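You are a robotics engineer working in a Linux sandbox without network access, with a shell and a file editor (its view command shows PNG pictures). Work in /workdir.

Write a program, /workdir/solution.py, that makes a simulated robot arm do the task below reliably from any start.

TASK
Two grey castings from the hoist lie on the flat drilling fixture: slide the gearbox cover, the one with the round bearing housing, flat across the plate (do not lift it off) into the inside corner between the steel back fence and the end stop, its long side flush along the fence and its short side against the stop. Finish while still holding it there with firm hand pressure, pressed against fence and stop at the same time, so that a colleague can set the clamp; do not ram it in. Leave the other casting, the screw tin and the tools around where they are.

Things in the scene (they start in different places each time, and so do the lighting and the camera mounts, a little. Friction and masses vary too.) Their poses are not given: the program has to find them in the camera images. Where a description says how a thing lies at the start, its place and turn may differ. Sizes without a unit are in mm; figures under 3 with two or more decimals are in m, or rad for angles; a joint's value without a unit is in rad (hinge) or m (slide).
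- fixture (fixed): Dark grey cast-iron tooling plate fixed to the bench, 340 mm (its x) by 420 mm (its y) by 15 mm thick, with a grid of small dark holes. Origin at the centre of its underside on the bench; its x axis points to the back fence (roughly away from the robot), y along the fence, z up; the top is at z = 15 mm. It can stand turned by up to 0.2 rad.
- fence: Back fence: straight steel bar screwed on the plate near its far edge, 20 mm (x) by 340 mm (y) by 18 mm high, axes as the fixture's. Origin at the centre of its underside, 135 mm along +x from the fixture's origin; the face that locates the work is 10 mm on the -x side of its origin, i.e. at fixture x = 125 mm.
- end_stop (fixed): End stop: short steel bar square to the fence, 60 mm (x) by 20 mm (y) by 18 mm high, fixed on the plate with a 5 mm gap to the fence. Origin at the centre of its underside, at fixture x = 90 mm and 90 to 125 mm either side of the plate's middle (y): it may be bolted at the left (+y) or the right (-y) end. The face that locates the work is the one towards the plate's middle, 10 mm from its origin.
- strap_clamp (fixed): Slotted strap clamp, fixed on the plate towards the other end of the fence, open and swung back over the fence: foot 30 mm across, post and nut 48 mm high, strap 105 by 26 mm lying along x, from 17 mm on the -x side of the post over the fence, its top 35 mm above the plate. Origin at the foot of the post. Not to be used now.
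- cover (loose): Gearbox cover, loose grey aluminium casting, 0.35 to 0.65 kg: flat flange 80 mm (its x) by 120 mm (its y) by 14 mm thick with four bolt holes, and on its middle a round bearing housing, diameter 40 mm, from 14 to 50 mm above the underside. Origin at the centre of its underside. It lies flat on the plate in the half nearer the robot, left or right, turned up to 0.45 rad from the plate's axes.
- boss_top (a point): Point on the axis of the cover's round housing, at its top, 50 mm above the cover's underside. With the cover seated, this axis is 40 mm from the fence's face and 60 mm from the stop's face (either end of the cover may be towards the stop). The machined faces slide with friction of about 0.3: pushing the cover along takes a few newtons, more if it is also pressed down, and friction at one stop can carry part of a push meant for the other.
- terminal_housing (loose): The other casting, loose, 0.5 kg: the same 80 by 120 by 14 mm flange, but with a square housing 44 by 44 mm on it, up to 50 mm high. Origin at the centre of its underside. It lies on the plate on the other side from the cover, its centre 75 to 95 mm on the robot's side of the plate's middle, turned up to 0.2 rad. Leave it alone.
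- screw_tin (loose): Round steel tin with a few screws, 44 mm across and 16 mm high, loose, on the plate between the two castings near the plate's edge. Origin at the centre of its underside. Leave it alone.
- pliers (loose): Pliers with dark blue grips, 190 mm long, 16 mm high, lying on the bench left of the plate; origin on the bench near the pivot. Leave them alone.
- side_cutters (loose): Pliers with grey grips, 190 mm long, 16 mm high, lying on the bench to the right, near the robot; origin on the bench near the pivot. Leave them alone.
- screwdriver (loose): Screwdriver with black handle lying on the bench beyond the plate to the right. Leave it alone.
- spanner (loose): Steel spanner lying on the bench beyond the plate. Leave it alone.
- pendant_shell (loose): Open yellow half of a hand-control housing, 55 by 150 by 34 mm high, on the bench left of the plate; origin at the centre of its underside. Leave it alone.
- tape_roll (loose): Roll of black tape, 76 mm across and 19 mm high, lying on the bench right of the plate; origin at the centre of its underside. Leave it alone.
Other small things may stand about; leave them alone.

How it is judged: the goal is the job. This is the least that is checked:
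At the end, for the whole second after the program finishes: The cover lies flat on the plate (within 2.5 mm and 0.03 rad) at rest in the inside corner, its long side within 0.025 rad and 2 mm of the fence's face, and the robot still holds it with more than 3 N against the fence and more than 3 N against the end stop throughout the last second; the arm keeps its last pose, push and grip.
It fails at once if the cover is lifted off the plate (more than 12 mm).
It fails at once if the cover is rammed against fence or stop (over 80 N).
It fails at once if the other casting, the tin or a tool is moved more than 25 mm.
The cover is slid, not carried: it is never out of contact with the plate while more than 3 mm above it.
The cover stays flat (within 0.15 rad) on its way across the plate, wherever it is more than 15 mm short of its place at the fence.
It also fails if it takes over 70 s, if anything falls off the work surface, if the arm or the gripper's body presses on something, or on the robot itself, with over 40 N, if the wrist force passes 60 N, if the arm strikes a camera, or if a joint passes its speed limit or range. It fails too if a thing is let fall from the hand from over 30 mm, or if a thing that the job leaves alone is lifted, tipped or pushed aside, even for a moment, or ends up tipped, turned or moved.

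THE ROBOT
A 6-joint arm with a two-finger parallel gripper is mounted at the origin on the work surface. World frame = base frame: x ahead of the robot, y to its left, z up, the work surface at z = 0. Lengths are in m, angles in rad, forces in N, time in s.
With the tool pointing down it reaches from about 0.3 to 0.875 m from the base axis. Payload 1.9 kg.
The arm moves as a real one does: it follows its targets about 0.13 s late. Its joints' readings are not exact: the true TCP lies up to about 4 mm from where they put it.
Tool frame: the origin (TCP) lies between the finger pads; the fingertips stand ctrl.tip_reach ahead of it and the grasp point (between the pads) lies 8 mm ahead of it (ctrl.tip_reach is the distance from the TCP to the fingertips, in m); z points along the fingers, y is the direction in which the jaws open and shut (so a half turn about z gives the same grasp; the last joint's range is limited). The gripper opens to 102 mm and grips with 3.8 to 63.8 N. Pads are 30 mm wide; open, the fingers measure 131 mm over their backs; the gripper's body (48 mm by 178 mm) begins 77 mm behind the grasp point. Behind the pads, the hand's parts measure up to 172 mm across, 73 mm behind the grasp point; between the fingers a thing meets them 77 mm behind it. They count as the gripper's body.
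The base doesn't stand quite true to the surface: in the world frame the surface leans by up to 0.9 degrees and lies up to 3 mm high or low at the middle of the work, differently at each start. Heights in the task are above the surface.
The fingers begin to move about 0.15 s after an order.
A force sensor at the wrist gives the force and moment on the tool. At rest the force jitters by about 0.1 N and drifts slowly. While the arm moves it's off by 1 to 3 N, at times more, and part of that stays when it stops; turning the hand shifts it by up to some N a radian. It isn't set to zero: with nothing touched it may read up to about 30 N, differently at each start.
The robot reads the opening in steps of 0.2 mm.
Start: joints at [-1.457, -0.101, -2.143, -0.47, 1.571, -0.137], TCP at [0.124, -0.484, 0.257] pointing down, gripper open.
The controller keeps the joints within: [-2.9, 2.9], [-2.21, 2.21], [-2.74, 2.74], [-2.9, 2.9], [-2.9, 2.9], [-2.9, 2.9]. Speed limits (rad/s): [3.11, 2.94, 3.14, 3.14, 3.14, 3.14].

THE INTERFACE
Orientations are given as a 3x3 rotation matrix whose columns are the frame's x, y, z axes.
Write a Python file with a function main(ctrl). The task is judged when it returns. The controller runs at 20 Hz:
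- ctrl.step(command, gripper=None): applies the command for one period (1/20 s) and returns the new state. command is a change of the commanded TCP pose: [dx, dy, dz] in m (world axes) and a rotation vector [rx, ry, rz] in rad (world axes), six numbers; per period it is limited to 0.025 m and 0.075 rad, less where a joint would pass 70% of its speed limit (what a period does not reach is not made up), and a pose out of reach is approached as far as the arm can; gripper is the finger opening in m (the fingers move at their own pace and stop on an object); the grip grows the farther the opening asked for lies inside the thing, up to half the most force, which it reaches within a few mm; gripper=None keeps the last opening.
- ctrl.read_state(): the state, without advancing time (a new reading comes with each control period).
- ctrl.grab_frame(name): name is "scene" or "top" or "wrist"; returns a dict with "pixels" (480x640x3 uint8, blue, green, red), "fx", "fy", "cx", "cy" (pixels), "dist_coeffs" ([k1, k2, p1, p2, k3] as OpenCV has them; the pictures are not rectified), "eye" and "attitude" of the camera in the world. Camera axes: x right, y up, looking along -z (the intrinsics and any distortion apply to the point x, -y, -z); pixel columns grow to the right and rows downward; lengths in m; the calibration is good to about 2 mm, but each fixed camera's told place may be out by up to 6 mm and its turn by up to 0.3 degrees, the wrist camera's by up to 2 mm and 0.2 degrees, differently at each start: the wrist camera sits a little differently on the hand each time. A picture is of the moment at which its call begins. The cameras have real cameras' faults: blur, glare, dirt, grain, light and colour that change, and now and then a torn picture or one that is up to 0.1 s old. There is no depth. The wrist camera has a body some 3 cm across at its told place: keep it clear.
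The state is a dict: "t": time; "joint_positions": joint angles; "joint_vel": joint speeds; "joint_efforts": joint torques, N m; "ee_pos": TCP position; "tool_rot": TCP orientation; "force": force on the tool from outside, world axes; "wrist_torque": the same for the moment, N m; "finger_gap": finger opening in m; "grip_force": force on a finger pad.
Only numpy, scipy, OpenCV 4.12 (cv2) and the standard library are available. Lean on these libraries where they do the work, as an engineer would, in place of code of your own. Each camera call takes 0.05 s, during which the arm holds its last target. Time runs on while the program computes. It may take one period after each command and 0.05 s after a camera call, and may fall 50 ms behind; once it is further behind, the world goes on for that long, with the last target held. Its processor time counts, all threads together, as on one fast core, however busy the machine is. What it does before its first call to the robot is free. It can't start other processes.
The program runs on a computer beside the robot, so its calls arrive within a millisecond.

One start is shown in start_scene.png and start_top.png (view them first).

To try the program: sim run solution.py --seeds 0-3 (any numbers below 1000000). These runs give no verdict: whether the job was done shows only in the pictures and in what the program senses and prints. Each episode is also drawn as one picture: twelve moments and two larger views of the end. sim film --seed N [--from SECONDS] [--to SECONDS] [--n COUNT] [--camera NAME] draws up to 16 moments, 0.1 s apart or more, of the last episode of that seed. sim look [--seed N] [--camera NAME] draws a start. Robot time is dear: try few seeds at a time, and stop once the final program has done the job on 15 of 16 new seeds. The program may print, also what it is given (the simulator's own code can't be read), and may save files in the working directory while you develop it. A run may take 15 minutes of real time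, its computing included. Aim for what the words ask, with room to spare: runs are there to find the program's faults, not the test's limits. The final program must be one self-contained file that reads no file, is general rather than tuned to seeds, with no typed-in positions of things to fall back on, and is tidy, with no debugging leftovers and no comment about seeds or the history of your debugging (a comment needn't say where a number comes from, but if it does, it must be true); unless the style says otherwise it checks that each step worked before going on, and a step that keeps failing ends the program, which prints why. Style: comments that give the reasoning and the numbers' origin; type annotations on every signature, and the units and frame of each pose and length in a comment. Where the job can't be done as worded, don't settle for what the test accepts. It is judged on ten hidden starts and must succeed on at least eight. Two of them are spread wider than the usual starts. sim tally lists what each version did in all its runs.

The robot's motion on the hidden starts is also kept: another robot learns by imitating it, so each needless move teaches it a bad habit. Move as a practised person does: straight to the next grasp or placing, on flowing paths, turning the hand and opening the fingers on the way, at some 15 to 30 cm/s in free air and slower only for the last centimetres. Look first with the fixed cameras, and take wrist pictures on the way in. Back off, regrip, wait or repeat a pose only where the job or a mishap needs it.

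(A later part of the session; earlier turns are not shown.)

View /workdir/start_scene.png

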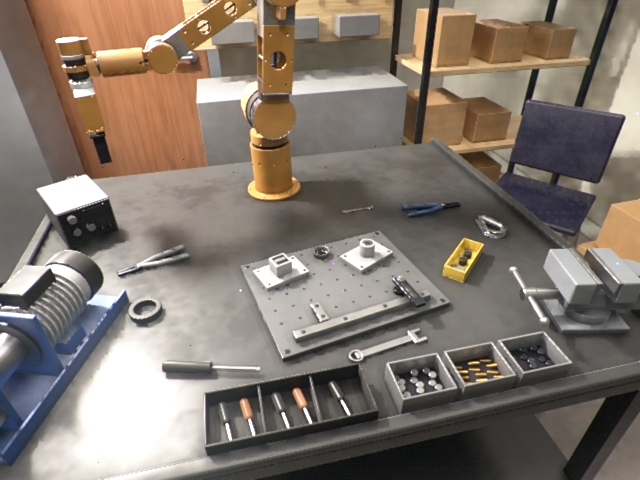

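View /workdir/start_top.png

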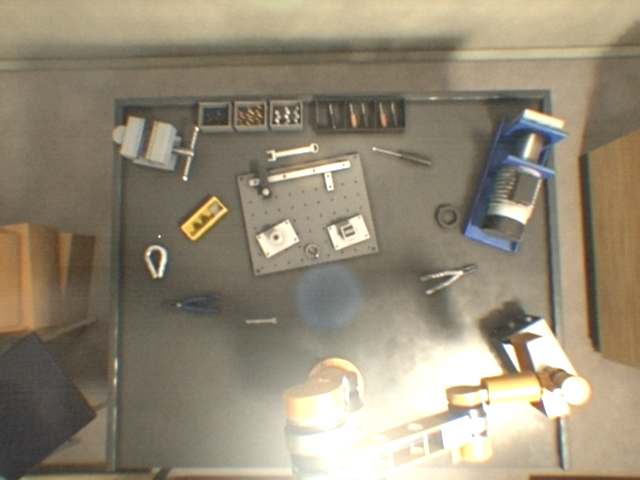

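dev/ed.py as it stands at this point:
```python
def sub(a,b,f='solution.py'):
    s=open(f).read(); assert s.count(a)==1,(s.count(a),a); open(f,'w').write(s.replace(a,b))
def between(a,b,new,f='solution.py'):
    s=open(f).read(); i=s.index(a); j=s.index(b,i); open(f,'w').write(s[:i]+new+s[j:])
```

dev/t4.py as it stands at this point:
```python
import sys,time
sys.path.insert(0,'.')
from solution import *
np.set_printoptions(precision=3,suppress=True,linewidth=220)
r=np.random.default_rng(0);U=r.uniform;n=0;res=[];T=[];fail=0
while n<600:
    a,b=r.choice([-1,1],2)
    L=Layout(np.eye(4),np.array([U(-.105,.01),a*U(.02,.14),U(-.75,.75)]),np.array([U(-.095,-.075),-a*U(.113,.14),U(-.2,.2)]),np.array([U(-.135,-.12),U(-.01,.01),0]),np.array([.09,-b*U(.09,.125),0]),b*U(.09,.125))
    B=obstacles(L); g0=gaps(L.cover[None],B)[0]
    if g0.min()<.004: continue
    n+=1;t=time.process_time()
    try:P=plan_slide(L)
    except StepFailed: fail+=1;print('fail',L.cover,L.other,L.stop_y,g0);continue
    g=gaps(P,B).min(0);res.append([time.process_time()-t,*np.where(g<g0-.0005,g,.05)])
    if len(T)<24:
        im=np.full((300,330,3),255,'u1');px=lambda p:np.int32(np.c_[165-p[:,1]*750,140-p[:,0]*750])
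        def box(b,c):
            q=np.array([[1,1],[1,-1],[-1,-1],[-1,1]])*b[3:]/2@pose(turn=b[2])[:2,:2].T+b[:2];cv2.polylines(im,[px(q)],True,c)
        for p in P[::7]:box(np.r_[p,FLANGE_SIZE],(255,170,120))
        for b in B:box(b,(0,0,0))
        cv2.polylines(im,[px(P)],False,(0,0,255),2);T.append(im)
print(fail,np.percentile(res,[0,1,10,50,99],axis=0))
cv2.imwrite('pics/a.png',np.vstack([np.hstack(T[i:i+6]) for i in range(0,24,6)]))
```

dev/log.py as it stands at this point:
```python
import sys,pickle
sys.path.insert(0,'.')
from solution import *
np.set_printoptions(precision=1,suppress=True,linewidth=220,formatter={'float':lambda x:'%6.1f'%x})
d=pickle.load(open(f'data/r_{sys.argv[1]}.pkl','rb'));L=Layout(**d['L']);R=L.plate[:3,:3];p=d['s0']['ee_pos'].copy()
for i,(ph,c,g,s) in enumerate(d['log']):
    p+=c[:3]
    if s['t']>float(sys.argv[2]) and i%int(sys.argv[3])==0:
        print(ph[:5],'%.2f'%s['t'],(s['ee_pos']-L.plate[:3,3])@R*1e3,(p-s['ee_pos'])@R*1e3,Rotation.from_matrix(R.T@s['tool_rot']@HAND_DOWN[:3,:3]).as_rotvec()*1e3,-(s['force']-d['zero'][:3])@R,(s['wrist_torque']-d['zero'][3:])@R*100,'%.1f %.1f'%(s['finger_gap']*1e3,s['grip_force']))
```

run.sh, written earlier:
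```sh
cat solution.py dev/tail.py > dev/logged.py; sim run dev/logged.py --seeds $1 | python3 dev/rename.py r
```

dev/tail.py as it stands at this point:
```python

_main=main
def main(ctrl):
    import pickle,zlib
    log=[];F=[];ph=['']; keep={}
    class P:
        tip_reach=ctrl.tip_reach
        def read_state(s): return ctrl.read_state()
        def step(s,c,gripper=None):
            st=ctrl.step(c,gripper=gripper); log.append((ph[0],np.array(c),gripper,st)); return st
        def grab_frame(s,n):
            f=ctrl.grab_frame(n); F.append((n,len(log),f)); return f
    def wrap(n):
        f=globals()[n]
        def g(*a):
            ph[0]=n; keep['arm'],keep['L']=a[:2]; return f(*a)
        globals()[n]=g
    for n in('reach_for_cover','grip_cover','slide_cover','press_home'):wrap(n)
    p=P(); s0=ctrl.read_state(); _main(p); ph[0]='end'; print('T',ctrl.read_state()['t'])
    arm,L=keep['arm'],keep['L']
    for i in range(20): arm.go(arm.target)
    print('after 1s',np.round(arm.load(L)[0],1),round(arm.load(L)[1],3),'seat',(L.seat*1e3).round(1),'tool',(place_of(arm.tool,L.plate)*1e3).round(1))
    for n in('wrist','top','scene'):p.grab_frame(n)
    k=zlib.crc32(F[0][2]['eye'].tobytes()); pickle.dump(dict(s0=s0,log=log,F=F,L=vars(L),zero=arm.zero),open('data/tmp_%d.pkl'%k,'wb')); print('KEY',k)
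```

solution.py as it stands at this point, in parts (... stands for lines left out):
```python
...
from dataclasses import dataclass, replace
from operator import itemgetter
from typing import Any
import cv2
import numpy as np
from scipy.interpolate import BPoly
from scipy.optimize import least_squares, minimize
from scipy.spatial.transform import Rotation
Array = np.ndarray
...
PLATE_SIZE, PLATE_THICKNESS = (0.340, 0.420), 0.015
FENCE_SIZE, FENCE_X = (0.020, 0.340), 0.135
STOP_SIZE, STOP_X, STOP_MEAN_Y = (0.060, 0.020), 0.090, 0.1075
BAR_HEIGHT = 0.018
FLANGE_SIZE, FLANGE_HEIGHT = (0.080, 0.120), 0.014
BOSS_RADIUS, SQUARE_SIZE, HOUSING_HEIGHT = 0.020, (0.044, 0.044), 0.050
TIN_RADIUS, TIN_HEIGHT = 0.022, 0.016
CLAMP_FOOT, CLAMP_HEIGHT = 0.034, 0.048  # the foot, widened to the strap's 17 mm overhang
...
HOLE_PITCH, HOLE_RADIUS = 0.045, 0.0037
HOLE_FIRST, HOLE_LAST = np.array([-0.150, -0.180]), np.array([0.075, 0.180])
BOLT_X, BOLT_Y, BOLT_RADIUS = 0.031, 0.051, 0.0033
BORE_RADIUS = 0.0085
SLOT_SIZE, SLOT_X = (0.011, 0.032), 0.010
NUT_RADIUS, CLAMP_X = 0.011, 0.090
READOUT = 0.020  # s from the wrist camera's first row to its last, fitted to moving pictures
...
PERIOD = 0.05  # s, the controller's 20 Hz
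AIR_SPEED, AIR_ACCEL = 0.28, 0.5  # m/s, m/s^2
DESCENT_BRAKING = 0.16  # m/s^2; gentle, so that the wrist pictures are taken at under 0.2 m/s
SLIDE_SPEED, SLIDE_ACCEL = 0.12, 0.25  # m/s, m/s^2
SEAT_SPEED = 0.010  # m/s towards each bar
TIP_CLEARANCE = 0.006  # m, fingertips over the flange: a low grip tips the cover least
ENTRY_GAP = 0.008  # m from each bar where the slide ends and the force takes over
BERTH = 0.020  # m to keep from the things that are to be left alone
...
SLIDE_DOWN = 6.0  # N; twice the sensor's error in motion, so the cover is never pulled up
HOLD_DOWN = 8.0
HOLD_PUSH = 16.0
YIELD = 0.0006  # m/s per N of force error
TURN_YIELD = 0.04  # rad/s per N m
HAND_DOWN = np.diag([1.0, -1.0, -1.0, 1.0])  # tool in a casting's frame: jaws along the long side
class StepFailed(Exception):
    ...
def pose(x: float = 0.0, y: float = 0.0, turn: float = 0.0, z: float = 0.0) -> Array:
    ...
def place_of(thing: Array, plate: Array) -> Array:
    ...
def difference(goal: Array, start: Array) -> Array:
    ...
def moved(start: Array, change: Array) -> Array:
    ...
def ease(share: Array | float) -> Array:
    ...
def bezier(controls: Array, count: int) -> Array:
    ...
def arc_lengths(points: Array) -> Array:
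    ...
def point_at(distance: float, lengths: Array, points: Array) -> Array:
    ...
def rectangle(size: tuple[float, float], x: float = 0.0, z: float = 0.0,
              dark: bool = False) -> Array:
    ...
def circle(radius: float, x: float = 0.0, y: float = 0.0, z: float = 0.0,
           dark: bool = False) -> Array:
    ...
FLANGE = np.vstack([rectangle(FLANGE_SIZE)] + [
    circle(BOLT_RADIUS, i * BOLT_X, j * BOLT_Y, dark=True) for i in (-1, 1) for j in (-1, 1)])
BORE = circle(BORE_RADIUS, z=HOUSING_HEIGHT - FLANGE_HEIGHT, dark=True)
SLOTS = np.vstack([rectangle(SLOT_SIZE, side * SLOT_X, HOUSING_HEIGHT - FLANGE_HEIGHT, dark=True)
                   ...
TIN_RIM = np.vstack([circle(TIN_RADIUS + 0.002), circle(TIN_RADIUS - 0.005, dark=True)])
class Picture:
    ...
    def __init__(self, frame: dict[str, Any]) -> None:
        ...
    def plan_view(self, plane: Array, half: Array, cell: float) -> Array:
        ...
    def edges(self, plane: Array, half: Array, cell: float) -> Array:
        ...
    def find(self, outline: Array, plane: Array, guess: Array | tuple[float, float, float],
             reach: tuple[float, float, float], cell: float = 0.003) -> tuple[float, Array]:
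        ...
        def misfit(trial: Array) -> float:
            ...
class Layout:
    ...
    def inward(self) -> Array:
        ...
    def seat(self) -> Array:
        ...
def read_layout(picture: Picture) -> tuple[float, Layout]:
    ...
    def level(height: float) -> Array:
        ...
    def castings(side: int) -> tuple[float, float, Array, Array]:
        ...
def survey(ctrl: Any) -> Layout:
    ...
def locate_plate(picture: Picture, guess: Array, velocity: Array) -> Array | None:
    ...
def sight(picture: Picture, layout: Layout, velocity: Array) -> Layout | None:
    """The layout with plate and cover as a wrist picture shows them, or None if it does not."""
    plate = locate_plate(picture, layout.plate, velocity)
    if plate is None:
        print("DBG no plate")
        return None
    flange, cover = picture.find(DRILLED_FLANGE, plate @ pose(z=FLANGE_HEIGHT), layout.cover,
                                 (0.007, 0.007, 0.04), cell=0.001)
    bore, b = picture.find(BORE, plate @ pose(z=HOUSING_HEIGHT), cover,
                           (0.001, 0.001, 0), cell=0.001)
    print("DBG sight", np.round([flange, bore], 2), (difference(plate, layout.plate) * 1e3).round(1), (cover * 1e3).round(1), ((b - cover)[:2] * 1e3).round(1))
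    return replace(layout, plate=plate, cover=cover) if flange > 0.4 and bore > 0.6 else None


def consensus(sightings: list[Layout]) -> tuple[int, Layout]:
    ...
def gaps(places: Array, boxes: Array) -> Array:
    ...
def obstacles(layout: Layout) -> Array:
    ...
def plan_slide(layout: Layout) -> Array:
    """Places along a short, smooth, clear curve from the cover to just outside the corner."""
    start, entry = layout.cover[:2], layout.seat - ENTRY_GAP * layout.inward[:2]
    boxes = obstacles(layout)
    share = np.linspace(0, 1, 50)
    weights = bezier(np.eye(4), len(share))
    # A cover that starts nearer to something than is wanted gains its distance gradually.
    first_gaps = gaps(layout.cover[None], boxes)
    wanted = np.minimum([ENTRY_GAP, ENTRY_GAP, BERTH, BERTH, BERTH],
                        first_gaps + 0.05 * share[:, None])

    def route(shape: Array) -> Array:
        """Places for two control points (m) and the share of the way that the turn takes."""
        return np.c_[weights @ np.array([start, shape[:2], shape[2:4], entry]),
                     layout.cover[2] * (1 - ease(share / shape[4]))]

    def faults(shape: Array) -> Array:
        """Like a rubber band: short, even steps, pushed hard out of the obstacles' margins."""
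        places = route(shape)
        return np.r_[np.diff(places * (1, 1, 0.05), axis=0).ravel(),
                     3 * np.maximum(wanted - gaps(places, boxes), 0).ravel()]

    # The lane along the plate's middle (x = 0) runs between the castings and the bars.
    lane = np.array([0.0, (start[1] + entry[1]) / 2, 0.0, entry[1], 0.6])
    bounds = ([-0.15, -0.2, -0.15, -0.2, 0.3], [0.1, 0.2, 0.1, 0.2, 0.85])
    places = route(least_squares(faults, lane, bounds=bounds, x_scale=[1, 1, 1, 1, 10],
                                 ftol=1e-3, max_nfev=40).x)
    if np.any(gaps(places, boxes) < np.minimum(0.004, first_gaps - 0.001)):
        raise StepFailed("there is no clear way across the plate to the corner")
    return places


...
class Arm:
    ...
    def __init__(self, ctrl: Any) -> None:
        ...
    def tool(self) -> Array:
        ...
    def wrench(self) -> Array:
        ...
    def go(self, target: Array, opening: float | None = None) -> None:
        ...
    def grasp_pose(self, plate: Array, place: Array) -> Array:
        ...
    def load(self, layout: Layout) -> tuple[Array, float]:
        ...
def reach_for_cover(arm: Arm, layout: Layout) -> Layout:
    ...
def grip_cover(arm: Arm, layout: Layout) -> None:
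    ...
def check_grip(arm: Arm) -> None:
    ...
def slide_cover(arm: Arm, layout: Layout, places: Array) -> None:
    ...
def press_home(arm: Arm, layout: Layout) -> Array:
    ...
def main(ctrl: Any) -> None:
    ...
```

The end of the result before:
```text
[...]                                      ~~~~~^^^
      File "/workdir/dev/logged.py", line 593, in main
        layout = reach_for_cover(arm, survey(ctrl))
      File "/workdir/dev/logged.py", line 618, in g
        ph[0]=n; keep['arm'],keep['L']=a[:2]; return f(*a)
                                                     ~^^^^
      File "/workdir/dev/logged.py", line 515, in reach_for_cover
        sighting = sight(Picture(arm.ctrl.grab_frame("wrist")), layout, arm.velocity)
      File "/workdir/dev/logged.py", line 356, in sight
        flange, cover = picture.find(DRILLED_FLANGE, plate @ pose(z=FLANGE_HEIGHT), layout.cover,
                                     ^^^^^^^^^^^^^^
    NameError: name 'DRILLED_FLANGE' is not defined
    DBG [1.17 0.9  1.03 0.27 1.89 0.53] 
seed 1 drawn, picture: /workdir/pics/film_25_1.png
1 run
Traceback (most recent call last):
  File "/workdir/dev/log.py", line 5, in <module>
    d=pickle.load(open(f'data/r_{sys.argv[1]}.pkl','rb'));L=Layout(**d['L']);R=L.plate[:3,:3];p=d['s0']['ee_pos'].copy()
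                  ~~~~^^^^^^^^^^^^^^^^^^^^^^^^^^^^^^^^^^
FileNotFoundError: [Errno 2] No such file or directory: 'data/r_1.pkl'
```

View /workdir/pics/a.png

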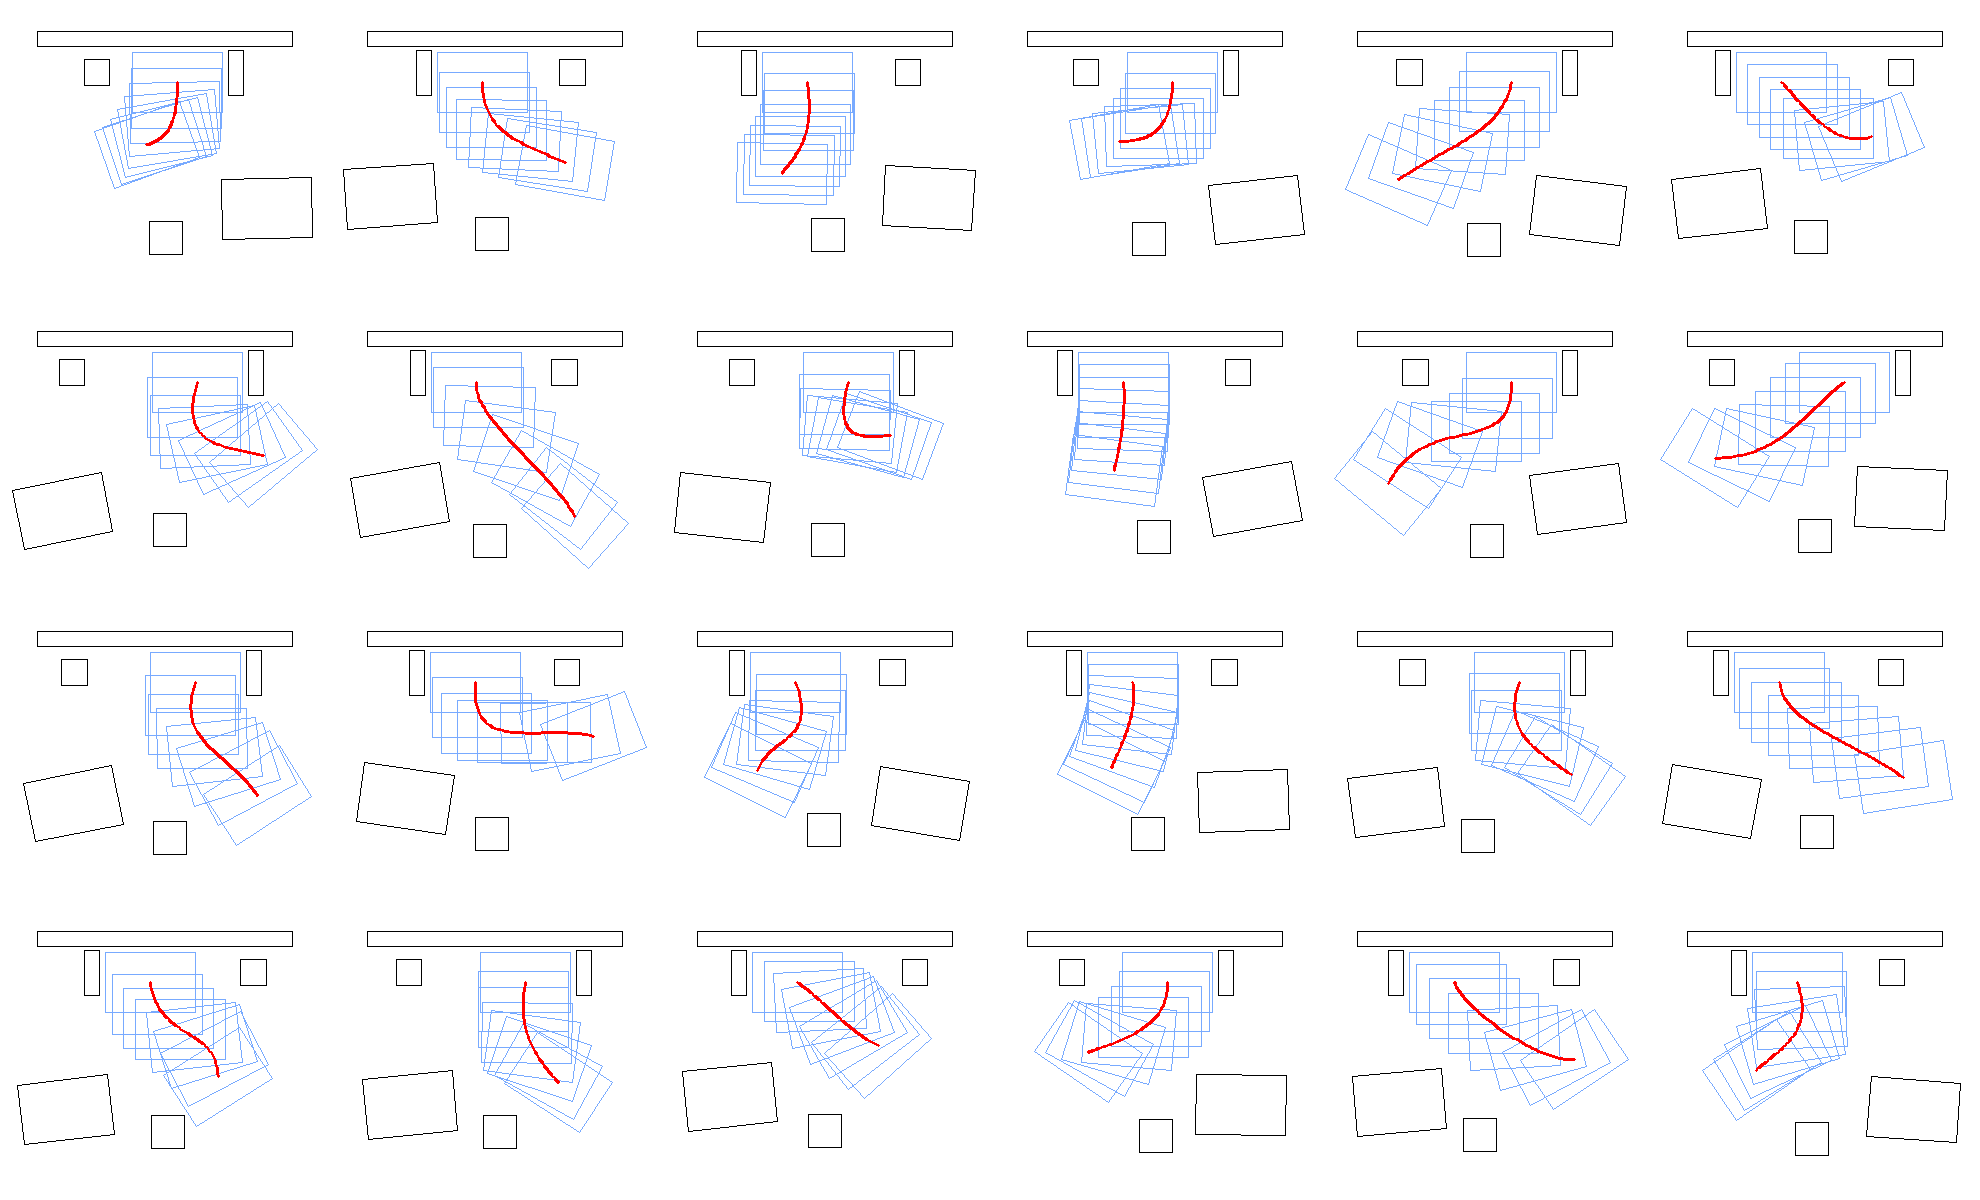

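```bash
cd /workdir; cat > dev/e2.py <<'E'
from ed import *
between('    flange, cover = picture.find(DRILLED','    print("DBG sight"','''    level = plate @ pose(z=FLANGE_HEIGHT)
    flange, cover = picture.find(FLANGE, level, layout.cover, (0.007, 0.007, 0.04), cell=0.001)
    bore, b = picture.find(BORE, level, cover, (0.001, 0.001, 0), cell=0.001)
''')
between('    # A cover that starts nearer','\n    def route','''    # The berth narrows towards the corner, and towards the start if the cover lies close to
    # something: by 40 mm over the whole way, a slope that the curve can follow.
    first_gaps, last_gaps = gaps(np.array([layout.cover, (*entry, 0)]), boxes)
    wanted = np.minimum(first_gaps + 0.04 * share[:, None],
                        last_gaps + 0.02 * (1 - share[:, None])).clip(max=BERTH)
''')
E
python3 dev/e2.py; python3 dev/t4.py; sh dev/run.sh 1; python3 dev/log.py 1 1.8 2
```

```text
0 [[0.003 0.008 0.007 0.012 0.012 0.008]
 [0.004 0.008 0.008 0.015 0.014 0.017]
 [0.006 0.008 0.008 0.019 0.019 0.02 ]
 [0.007 0.008 0.008 0.03  0.025 0.05 ]
 [0.016 0.008 0.008 0.076 0.058 0.078]]
seed 1: stopped at 7.25 s: the force at the wrist passed 60 N (7.25 s, 0.16 s of it while the program computed)
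  peaks (forces smoothed over 0.04 s; joint_speed as a share of its limit): {'wrist_N': 60.11, 'joint_speed': 0.29}
  printed:
    DBG [1.17 0.9  1.03 0.27 1.89 0.53] DBG sight [1.14 1.  ] [ 3.7 -3.3 -1.6  9.9 11.  -0.6] [ -24.  -117.2  396.9] [0.5 0.2]
    DBG sight [1.2  1.15] [ 3.8 -3.9 -1.9 -0.7 16.4 -2.2] [ -24.8 -117.9  391.6] [ 0.3 -0.4]
    DBG sight [1.3  1.05] [ 4.3 -4.8 -1.5 -0.9 14.7 -6.3] [ -25.3 -117.9  391.1] [ 0.2 -0.5]
seed 1 drawn, picture: /workdir/pics/film_26_1.png
1 run
Traceback (most recent call last):
  File "/workdir/dev/log.py", line 5, in <module>
    d=pickle.load(open(f'data/r_{sys.argv[1]}.pkl','rb'));L=Layout(**d['L']);R=L.plate[:3,:3];p=d['s0']['ee_pos'].copy()
                  ~~~~^^^^^^^^^^^^^^^^^^^^^^^^^^^^^^^^^^
FileNotFoundError: [Errno 2] No such file or directory: 'data/r_1.pkl'
```

```bash
cd /workdir; cat > dev/e3.py <<'E'
from ed import *
sub("gripper,st)); return st","""gripper,st))
            if ph[0] in('slide_cover','press_home') and np.linalg.norm(st['force']-keep['arm'].zero[:3])>42: ph[0]='abort'; raise StepFailed('dev abort')
            return st""",'dev/tail.py')
E
python3 dev/e3.py;  sh dev/run.sh 1; python3 dev/log.py 1 2.9 1
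```

View /workdir/pics/film_26_1.png

```text
seed 1: ran (9.21 s, 0.16 s of it while the program computed)
  peaks (forces smoothed over 0.04 s; joint_speed as a share of its limit): {'wrist_N': 44.14, 'joint_speed': 0.29}
  printed:
    DBG [1.17 0.9  1.03 0.27 1.89 0.53] DBG sight [1.14 1.  ] [ 3.7 -3.3 -1.6  9.9 11.  -0.6] [ -24.  -117.2  396.9] [0.5 0.2]
    DBG sight [1.2  1.15] [ 3.8 -3.9 -1.9 -0.7 16.4 -2.2] [ -24.8 -117.9  391.6] [ 0.3 -0.4]
    DBG sight [1.3  1.05] [ 4.3 -4.8 -1.5 -0.9 14.7 -6.3] [ -25.3 -117.9  391.1] [ 0.2 -0.5]
    Stopped: dev abort.
    T 6.7583
    after 1s [-0.2 -0.5 -5.8] -0.005 seat [ 85.  -39.4] tool [ 85.9 -40.4   2.1]
seed 1 drawn, picture: /workdir/pics/film_27_1.png
1 run
reach 2.91 [ -25.1 -116.9   66.4] [   0.0   -0.9  -11.4] [   1.3   -1.5  394.6] [   0.2    0.3    0.3] [  -0.3   -0.5   -0.2] 71.6 0.0
reach 2.96 [ -25.0 -116.9   61.8] [  -0.0   -0.9  -10.4] [   1.4   -1.3  394.4] [   1.0    0.2    0.0] [  -0.7   -0.3   -0.6] 70.6 0.0
reach 3.01 [ -24.8 -116.9   57.7] [  -0.1   -0.9   -9.4] [   1.3   -1.3  394.3] [   0.5   -0.2    0.3] [   1.7   -0.5    0.2] 70.1 0.0
reach 3.06 [ -24.8 -117.0   54.0] [  -0.2   -0.8   -8.4] [   1.0   -1.3  394.0] [   0.1    0.5    0.5] [  -0.4   -0.5    0.4] 70.1 0.0
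reach 3.11 [ -24.7 -117.1   50.6] [  -0.2   -0.8   -7.3] [   0.8   -1.4  394.0] [  -0.3    0.6    0.4] [  -1.0   -0.2    0.2] 70.0 0.0
reach 3.16 [ -24.6 -117.1   47.6] [  -0.2   -0.8   -6.2] [   0.8   -1.3  393.9] [  -0.6    0.5    0.2] [   0.4   -0.4   -0.8] 70.0 0.0
reach 3.21 [ -24.7 -117.1   45.0] [  -0.1   -0.8   -5.0] [   1.0   -1.0  393.9] [  -0.7    0.4    1.1] [  -0.0    0.4   -0.2] 70.0 0.0
reach 3.26 [ -24.8 -117.0   42.8] [  -0.1   -0.9   -3.7] [   1.1   -0.8  393.8] [  -0.6   -0.1    0.5] [  -0.1    0.2   -0.9] 70.0 0.0
reach 3.31 [ -24.9 -117.0   41.1] [   0.1   -0.9   -2.1] [   1.4   -0.6  393.7] [  -0.0   -0.3    0.4] [   0.8   -0.9   -0.7] 70.0 0.0
grip_ 3.36 [ -25.0 -117.1   40.0] [   0.2   -0.8   -1.0] [   1.5   -0.3  393.5] [   0.5   -0.2    0.4] [  -0.4    0.2   -0.6] 70.0 0.0
grip_ 3.41 [ -25.1 -117.2   39.5] [   0.3   -0.7   -0.5] [   1.6   -0.3  393.0] [  -0.2    0.2    0.0] [   0.7   -0.5   -0.0] 70.0 0.0
grip_ 3.46 [ -25.1 -117.5   39.5] [   0.3   -0.4   -0.5] [   1.0   -0.7  392.7] [   0.1    0.1   -0.2] [   1.1    0.0    0.2] 70.0 0.0
grip_ 3.51 [ -24.9 -117.8   39.7] [   0.1   -0.1   -0.7] [   0.3   -1.3  392.4] [   0.1   -0.2   -0.0] [  -0.6    0.0   -0.0] 63.5 0.0
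grip_ 3.56 [ -24.8 -118.0   39.9] [  -0.0    0.1   -0.9] [  -0.1   -1.7  392.2] [  -0.2    0.0    0.2] [  -0.5   -0.1   -0.2] 51.4 0.0
grip_ 3.61 [ -24.7 -118.4   40.1] [  -0.1    0.5   -1.1] [  -1.3   -1.9  392.0] [  -1.5   -5.0   -1.2] [  69.5  -21.8   -6.5] 39.4 32.8
slide 3.66 [ -24.6 -118.5   40.1] [  -0.1    1.2   -1.3] [  -1.2   -2.1  391.8] [  -0.2   -0.3    0.7] [  20.5    4.3   -0.9] 39.4 31.9
slide 3.71 [ -24.6 -118.5   40.1] [  -0.1    2.4   -1.5] [  -1.2   -2.1  391.6] [  -0.2   -0.4    0.6] [  16.6    7.1    4.1] 39.4 31.9
slide 3.76 [ -24.6 -118.5   40.2] [   0.1    4.3   -1.7] [  -1.4   -2.1  390.5] [   0.2    1.2    1.2] [  -8.6   17.8    5.6] 39.4 31.9
slide 3.81 [ -24.5 -118.0   40.2] [   0.1    6.4   -1.9] [  -2.0   -2.4  389.0] [   0.3    2.4    0.0] [ -24.1   17.5    3.2] 39.4 31.9
slide 3.86 [ -24.3 -116.8   40.1] [   0.1    8.2   -2.1] [  -2.9   -2.9  387.7] [   0.6    3.3   -3.7] [ -34.1   26.0    3.8] 39.4 31.9
slide 3.91 [ -23.9 -114.9   40.1] [  -0.0   10.1   -2.1] [  -4.1   -3.4  386.0] [   1.3    4.6   -7.7] [ -46.4   32.1    5.4] 39.4 32.0
slide 3.96 [ -23.4 -112.2   40.1] [  -0.2   11.7   -2.0] [  -4.8   -3.9  383.4] [   0.7    4.9   -7.7] [ -44.9   29.4    6.1] 39.4 32.0
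slide 4.01 [ -23.0 -108.7   40.1] [  -0.2   13.2   -2.0] [  -5.0   -4.1  379.0] [   0.5    4.5   -7.9] [ -43.5   27.4    6.9] 39.4 32.0
slide 4.06 [ -22.7 -104.6   40.0] [  -0.1   14.6   -1.9] [  -5.0   -4.0  372.4] [  -0.5    4.5   -8.3] [ -42.2   26.7    6.3] 39.4 32.0
slide 4.11 [ -22.4  -99.8   40.0] [   0.2   15.7   -1.8] [  -4.9   -3.9  363.0] [  -0.3    4.6   -7.6] [ -40.7   25.6    6.6] 39.4 32.0
slide 4.16 [ -22.0  -94.5   40.0] [   0.5   16.2   -1.8] [  -4.8   -3.7  350.6] [  -0.1    4.5   -7.8] [ -39.5   26.7    5.2] 39.4 32.0
slide 4.21 [ -21.6  -88.7   40.0] [   0.9   16.3   -1.7] [  -4.5   -3.5  335.5] [  -0.0    4.8   -6.9] [ -37.2   26.6    5.0] 39.4 32.0
slide 4.26 [ -20.9  -82.9   40.0] [   1.3   16.2   -1.6] [  -4.4   -3.3  318.0] [   0.5    5.0   -6.6] [ -36.6   26.9    4.2] 39.4 32.0
slide 4.31 [ -20.2  -77.0   40.0] [   1.9   16.0   -1.6] [  -4.2   -3.0  298.2] [  -0.4    4.4   -5.9] [ -37.6   28.6    5.0] 39.4 32.0
slide 4.36 [ -19.2  -71.1   39.9] [   2.5   15.6   -1.6] [  -4.0   -2.9  276.5] [  -0.2    4.2   -7.3] [ -37.9   29.4    4.1] 39.4 31.9
slide 4.41 [ -18.0  -65.4   39.9] [   3.3   15.3   -1.5] [  -4.0   -2.9  252.8] [   1.3    3.4   -7.2] [ -39.7   30.9    3.5] 39.4 31.9
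slide 4.46 [ -16.5  -59.8   39.9] [   4.2   15.0   -1.5] [  -3.9   -2.8  227.8] [   1.2    3.6   -6.2] [ -41.6   33.5    3.1] 39.4 31.9
slide 4.51 [ -14.7  -54.3   39.9] [   5.3   14.4   -1.5] [  -3.9   -2.7  201.5] [   1.3    3.0   -6.3] [ -42.4   37.3    3.2] 39.4 31.9
slide 4.56 [ -12.4  -48.9   39.9] [   6.6   13.6   -1.4] [  -3.7   -2.8  174.5] [   0.4    3.5   -5.2] [ -40.2   30.1    2.7] 39.4 31.9
slide 4.61 [ -10.0  -43.6   39.9] [   8.3   12.3   -1.4] [  -3.4   -3.0  147.4] [   0.5    2.6   -3.3] [ -28.3   31.5    1.4] 39.4 31.9
slide 4.66 [  -6.9  -38.7   39.8] [   9.9   10.9   -1.5] [  -3.3   -2.9  120.7] [   1.0    2.9   -2.6] [ -29.4   41.9    1.4] 39.4 31.9
slide 4.71 [  -3.2  -34.4   39.8] [  11.4    9.3   -1.6] [  -3.2   -2.6   95.5] [   1.6    3.5   -2.6] [ -27.6   47.9    1.5] 39.4 31.9
slide 4.76 [   1.4  -30.8   39.8] [  12.4    7.6   -1.7] [  -3.4   -2.9   72.5] [   2.3    2.5   -3.9] [ -25.3   56.1    0.8] 39.4 31.9
slide 4.81 [   6.4  -27.9   39.8] [  13.2    5.9   -1.7] [  -3.4   -3.1   52.4] [   3.1    1.4   -5.4] [ -21.3   66.7    0.0] 39.4 31.9
slide 4.86 [  11.9  -25.6   39.8] [  13.7    4.2   -1.7] [  -3.6   -3.4   35.8] [   3.1    0.7   -6.4] [ -16.5   78.1   -0.5] 39.4 31.9
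slide 4.91 [  17.7  -24.1   39.8] [  13.9    2.8   -1.7] [  -3.7   -3.7   22.8] [   4.1    1.0   -6.8] [ -11.0   84.6   -0.5] 39.4 31.9
slide 4.96 [  23.6  -23.1   39.7] [  14.0    1.4   -1.6] [  -3.6   -3.9   13.4] [   5.1    1.3   -7.5] [  -5.8   88.2   -0.0] 39.4 31.9
slide 5.01 [  29.6  -22.8   39.8] [  13.9    0.4   -1.6] [  -3.5   -4.1    7.3] [   4.6    0.2   -8.3] [  -0.2   89.1    0.3] 39.4 31.9
slide 5.06 [  35.5  -22.9   39.8] [  13.9   -0.6   -1.6] [  -3.3   -4.2    3.8] [   4.9   -0.4   -7.8] [   2.9   87.9    0.1] 39.4 31.9
slide 5.11 [  41.5  -23.4   39.7] [  13.8   -1.4   -1.5] [  -3.1   -4.1    1.9] [   3.5   -0.4   -7.6] [   5.0   84.1   -0.2] 39.4 31.9
slide 5.16 [  47.4  -24.2   39.8] [  13.1   -1.9   -1.5] [  -3.0   -4.1    1.0] [   3.8    0.4   -7.2] [   5.7   78.4   -0.2] 39.4 31.9
slide 5.21 [  53.1  -25.4   39.8] [  11.9   -2.1   -1.4] [  -2.9   -4.1    0.4] [   2.8   -0.7   -6.5] [   5.6   72.8   -0.2] 39.4 31.9
slide 5.26 [  58.4  -26.6   39.8] [  10.4   -2.0   -1.4] [  -2.8   -4.2    0.2] [   2.9   -1.4   -5.5] [   6.5   71.2    0.3] 39.4 31.9
slide 5.31 [  63.1  -27.9   39.8] [   8.8   -1.8   -1.4] [  -2.8   -4.3    0.1] [   3.4   -0.7   -7.1] [   8.1   71.1    0.0] 39.4 31.9
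slide 5.36 [  67.2  -29.1   39.8] [   7.2   -1.5   -1.4] [  -2.8   -4.4   -0.1] [   3.2   -0.0   -7.3] [   9.1   72.2   -1.2] 39.4 31.9
slide 5.41 [  70.7  -30.2   39.8] [   5.6   -1.0   -1.4] [  -2.8   -4.4   -0.2] [   3.4   -0.5   -6.7] [  10.6   72.0   -0.4] 39.4 31.9
slide 5.46 [  73.4  -31.1   39.8] [   3.6   -0.3   -1.4] [  -2.8   -4.4   -0.3] [   2.9   -0.6   -7.2] [   9.9   70.0    0.2] 39.4 31.9
press 5.51 [  75.4  -31.8   39.8] [   2.0   -0.1   -1.4] [  -2.7   -4.4   -0.3] [   2.8   -0.8   -7.2] [  11.0   69.5    0.3] 39.4 31.9
press 5.56 [  76.6  -32.2   39.8] [   1.2   -0.1   -1.4] [  -2.6   -4.4   -0.3] [   2.3   -1.0   -7.4] [  14.8   70.6   -0.7] 39.4 31.9
press 5.61 [  77.3  -32.6   39.8] [   0.9   -0.2   -1.4] [  -2.5   -4.3   -0.3] [   3.1   -1.4   -6.9] [  14.1   70.0   -0.0] 39.4 31.9
press 5.66 [  77.9  -32.8   39.8] [   0.7   -0.4   -1.5] [  -2.4   -4.1   -0.3] [   3.0   -1.2   -6.5] [  12.7   66.9   -0.2] 39.4 31.9
press 5.71 [  78.3  -33.0   39.8] [   0.7   -0.6   -1.5] [  -2.5   -4.0   -0.3] [   3.1   -1.1   -5.9] [  12.1   66.0   -0.9] 39.4 31.9
press 5.76 [  78.8  -33.3   39.8] [   0.5   -0.9   -1.6] [  -2.5   -4.1    0.1] [   3.2   -1.4   -6.4] [  14.0   69.1   -0.0] 39.4 31.9
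press 5.81 [  79.3  -33.5   39.8] [   0.5   -1.1   -1.6] [  -2.4   -4.1    0.5] [   3.2   -1.3   -6.6] [  18.3   68.6   -0.9] 39.4 31.9
press 5.86 [  79.8  -33.8   39.8] [   0.3   -1.2   -1.6] [  -2.3   -4.4    0.7] [   2.8   -1.6   -6.9] [  22.5   64.4   -1.2] 39.4 31.9
press 5.91 [  80.3  -34.2   39.8] [   0.3   -1.3   -1.7] [  -2.2   -4.6    0.7] [   2.9   -2.4   -6.9] [  28.0   61.9   -0.6] 39.4 31.9
press 5.96 [  80.7  -34.6   39.8] [   0.2   -1.3   -1.8] [  -2.2   -4.8    0.8] [   2.9   -2.3   -7.1] [  31.1   60.6   -1.5] 39.4 31.9
press 6.01 [  81.2  -34.9   39.8] [   0.2   -1.4   -1.7] [  -2.1   -4.9    0.9] [   2.8   -2.4   -7.5] [  33.1   60.9   -1.5] 39.4 31.9
press 6.06 [  81.6  -35.3   39.8] [   0.1   -1.3   -1.8] [  -2.1   -5.1    0.9] [   2.6   -2.2   -7.8] [  35.2   60.1   -0.8] 39.4 31.9
press 6.11 [  82.0  -35.7   39.8] [   0.1   -1.3   -1.8] [  -2.1   -5.1    0.9] [   2.6   -2.8   -7.8] [  35.7   61.9   -1.0] 39.4 31.9
press 6.16 [  82.5  -36.1   39.8] [   0.1   -1.3   -1.8] [  -2.1   -5.2    0.9] [   2.3   -2.6   -7.6] [  35.2   60.7   -1.1] 39.4 31.9
press 6.21 [  82.8  -36.6   39.8] [   0.1   -1.3   -1.8] [  -2.1   -5.1    0.8] [   2.7   -2.7   -8.0] [  36.8   60.8    0.1] 39.4 31.9
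press 6.26 [  83.3  -36.9   39.8] [   0.1   -1.3   -1.8] [  -2.1   -5.1    0.9] [   2.7   -2.9   -8.0] [  36.9   61.5   -1.0] 39.4 31.9
press 6.31 [  83.7  -37.4   39.8] [   0.0   -1.3   -1.8] [  -2.1   -5.3    0.9] [   2.7   -2.6   -7.8] [  37.4   61.7   -0.9] 39.4 31.9
press 6.36 [  84.1  -37.7   39.8] [   0.0   -1.3   -1.8] [  -2.1   -5.3    0.8] [   2.7   -2.8   -7.7] [  36.0   61.9   -0.6] 39.4 31.9
press 6.41 [  84.5  -38.2   39.8] [   0.0   -1.3   -1.8] [  -2.2   -5.3    0.8] [   2.8   -2.7   -8.2] [  37.4   61.4   -0.6] 39.4 31.9
press 6.46 [  84.9  -38.5   39.8] [   0.0   -1.3   -1.8] [  -2.1   -5.2    0.8] [   2.8   -2.7   -7.8] [  37.8   61.1   -0.3] 39.4 31.9
press 6.51 [  85.3  -39.0   39.8] [   0.0   -1.3   -1.8] [  -2.1   -5.3    0.8] [   2.4   -2.4   -8.0] [  37.4   61.9    0.0] 39.4 31.9
press 6.56 [  85.7  -39.3   39.8] [   0.0   -1.3   -1.8] [  -2.1   -5.3    0.8] [   2.4   -2.7   -8.0] [  38.7   61.4   -0.5] 39.4 31.9
press 6.61 [  86.1  -39.7   39.8] [   0.0   -1.3   -1.8] [  -2.1   -5.3    0.8] [   3.7   -3.2   -8.9] [  50.9   88.8    3.9] 39.4 31.9
press 6.66 [  86.3  -39.9   39.8] [   0.2   -1.5   -1.7] [  -1.8   -4.9    1.7] [  20.8  -11.4  -27.6] [ 212.5  429.4   21.1] 39.4 31.9
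press 6.71 [  86.3  -39.9   39.7] [   0.0   -1.6   -1.2] [  -1.5   -4.5    1.8] [  27.1  -14.5  -35.6] [ 273.6  553.7   20.5] 39.4 31.9
abort 6.76 [  86.4  -40.0   39.7] [  -0.2   -0.1    0.6] [  -1.2   -4.1    2.6] [  26.1  -13.9  -34.3] [ 271.0  536.3   26.9] 39.4 31.9
end 6.81 [  86.3  -39.9   39.8] [  -0.1   -0.2    0.5] [  -1.1   -4.1    2.6] [   9.4   -6.4  -10.0] [ 114.7  203.0   25.2] 39.4 31.9
end 6.86 [  86.1  -39.9   39.8] [   0.0   -0.2    0.4] [  -1.2   -4.1    2.7] [  -1.2    0.5    3.2] [ -22.3   -8.3    4.0] 39.4 31.9
end 6.91 [  86.0  -39.8   39.8] [   0.2   -0.3    0.4] [  -1.2   -4.0    2.6] [  -1.0    0.7    2.5] [ -21.2  -12.0    6.0] 39.4 31.9
end 6.96 [  85.9  -39.8   39.9] [   0.2   -0.3    0.4] [  -1.2   -4.1    2.6] [  -0.9    0.4    3.1] [ -18.7   -9.5    4.8] 39.4 31.9
end 7.01 [  85.9  -39.8   39.9] [   0.3   -0.3    0.4] [  -1.2   -4.2    2.6] [  -1.0    0.8    3.5] [ -15.8   -7.2    4.7] 39.4 31.9
end 7.06 [  85.8  -39.8   39.9] [   0.3   -0.3    0.4] [  -1.2   -4.2    2.6] [  -1.1   -0.0    3.8] [  -2.3   -7.5    4.0] 39.4 31.9
end 7.11 [  85.7  -39.8   39.9] [   0.4   -0.3    0.3] [  -1.2   -4.2    2.6] [  -0.9   -0.3    4.0] [   3.1   -3.4    1.7] 39.4 31.9
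end 7.16 [  85.7  -39.9   40.0] [   0.5   -0.1    0.3] [  -1.2   -4.2    2.4] [  -0.6   -0.2    4.8] [   5.2   -0.4    0.2] 39.4 31.9
end 7.21 [  85.6  -40.0   40.0] [   0.5   -0.1    0.3] [  -1.2   -4.2    2.4] [  -0.3    0.2    5.0] [   5.2    2.3    0.4] 39.4 31.9
end 7.26 [  85.6  -40.1   40.0] [   0.6    0.0    0.3] [  -1.2   -4.3    2.2] [  -0.3    0.3    5.4] [   4.9    1.9   -0.6] 39.4 31.9
end 7.31 [  85.6  -40.2   40.1] [   0.6    0.1    0.2] [  -1.3   -4.4    2.2] [  -0.3    0.3    5.4] [   3.7    1.1    0.3] 39.4 31.9
end 7.36 [  85.6  -40.3   40.2] [   0.5    0.2    0.1] [  -1.4   -4.6    2.1] [   0.1    0.4    5.6] [   4.6    1.5   -0.0] 39.4 31.9
end 7.41 [  85.7  -40.3   40.3] [   0.5    0.2   -0.0] [  -1.5   -4.9    2.0] [  -0.2    0.6    5.6] [   4.6    1.1   -0.4] 39.4 31.9
end 7.46 [  85.7  -40.3   40.3] [   0.4    0.2   -0.1] [  -1.5   -5.2    2.0] [  -0.3    0.5    5.5] [   4.7    1.1   -0.1] 39.4 31.9
end 7.51 [  85.8  -40.4   40.4] [   0.4    0.3   -0.2] [  -1.6   -5.4    2.1] [  -0.1    0.5    5.6] [   4.0    0.2    1.1] 39.4 31.9
end 7.56 [  85.8  -40.4   40.5] [   0.4    0.3   -0.2] [  -1.6   -5.5    2.0] [  -0.2    0.4    5.8] [   4.3    0.4    0.6] 39.4 31.9
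end 7.61 [  85.8  -40.4   40.5] [   0.3    0.3   -0.3] [  -1.7   -5.6    2.1] [  -0.2    0.3    5.8] [   4.5    0.2    0.0] 39.4 31.9
end 7.66 [  85.8  -40.4   40.6] [   0.3    0.3   -0.3] [  -1.7   -5.7    2.1] [   0.1    0.3    5.6] [   5.1    0.9    0.7] 39.4 31.9
end 7.71 [  85.9  -40.4   40.6] [   0.3    0.3   -0.3] [  -1.7   -5.8    2.1] [  -0.3    0.3    5.7] [   4.0    1.2    0.2] 39.4 31.9
end 7.76 [  85.9  -40.4   40.6] [   0.3    0.3   -0.4] [  -1.8   -5.8    2.1] [  -0.2    0.5    5.8] [   4.4    1.1   -0.5] 39.4 31.9
```

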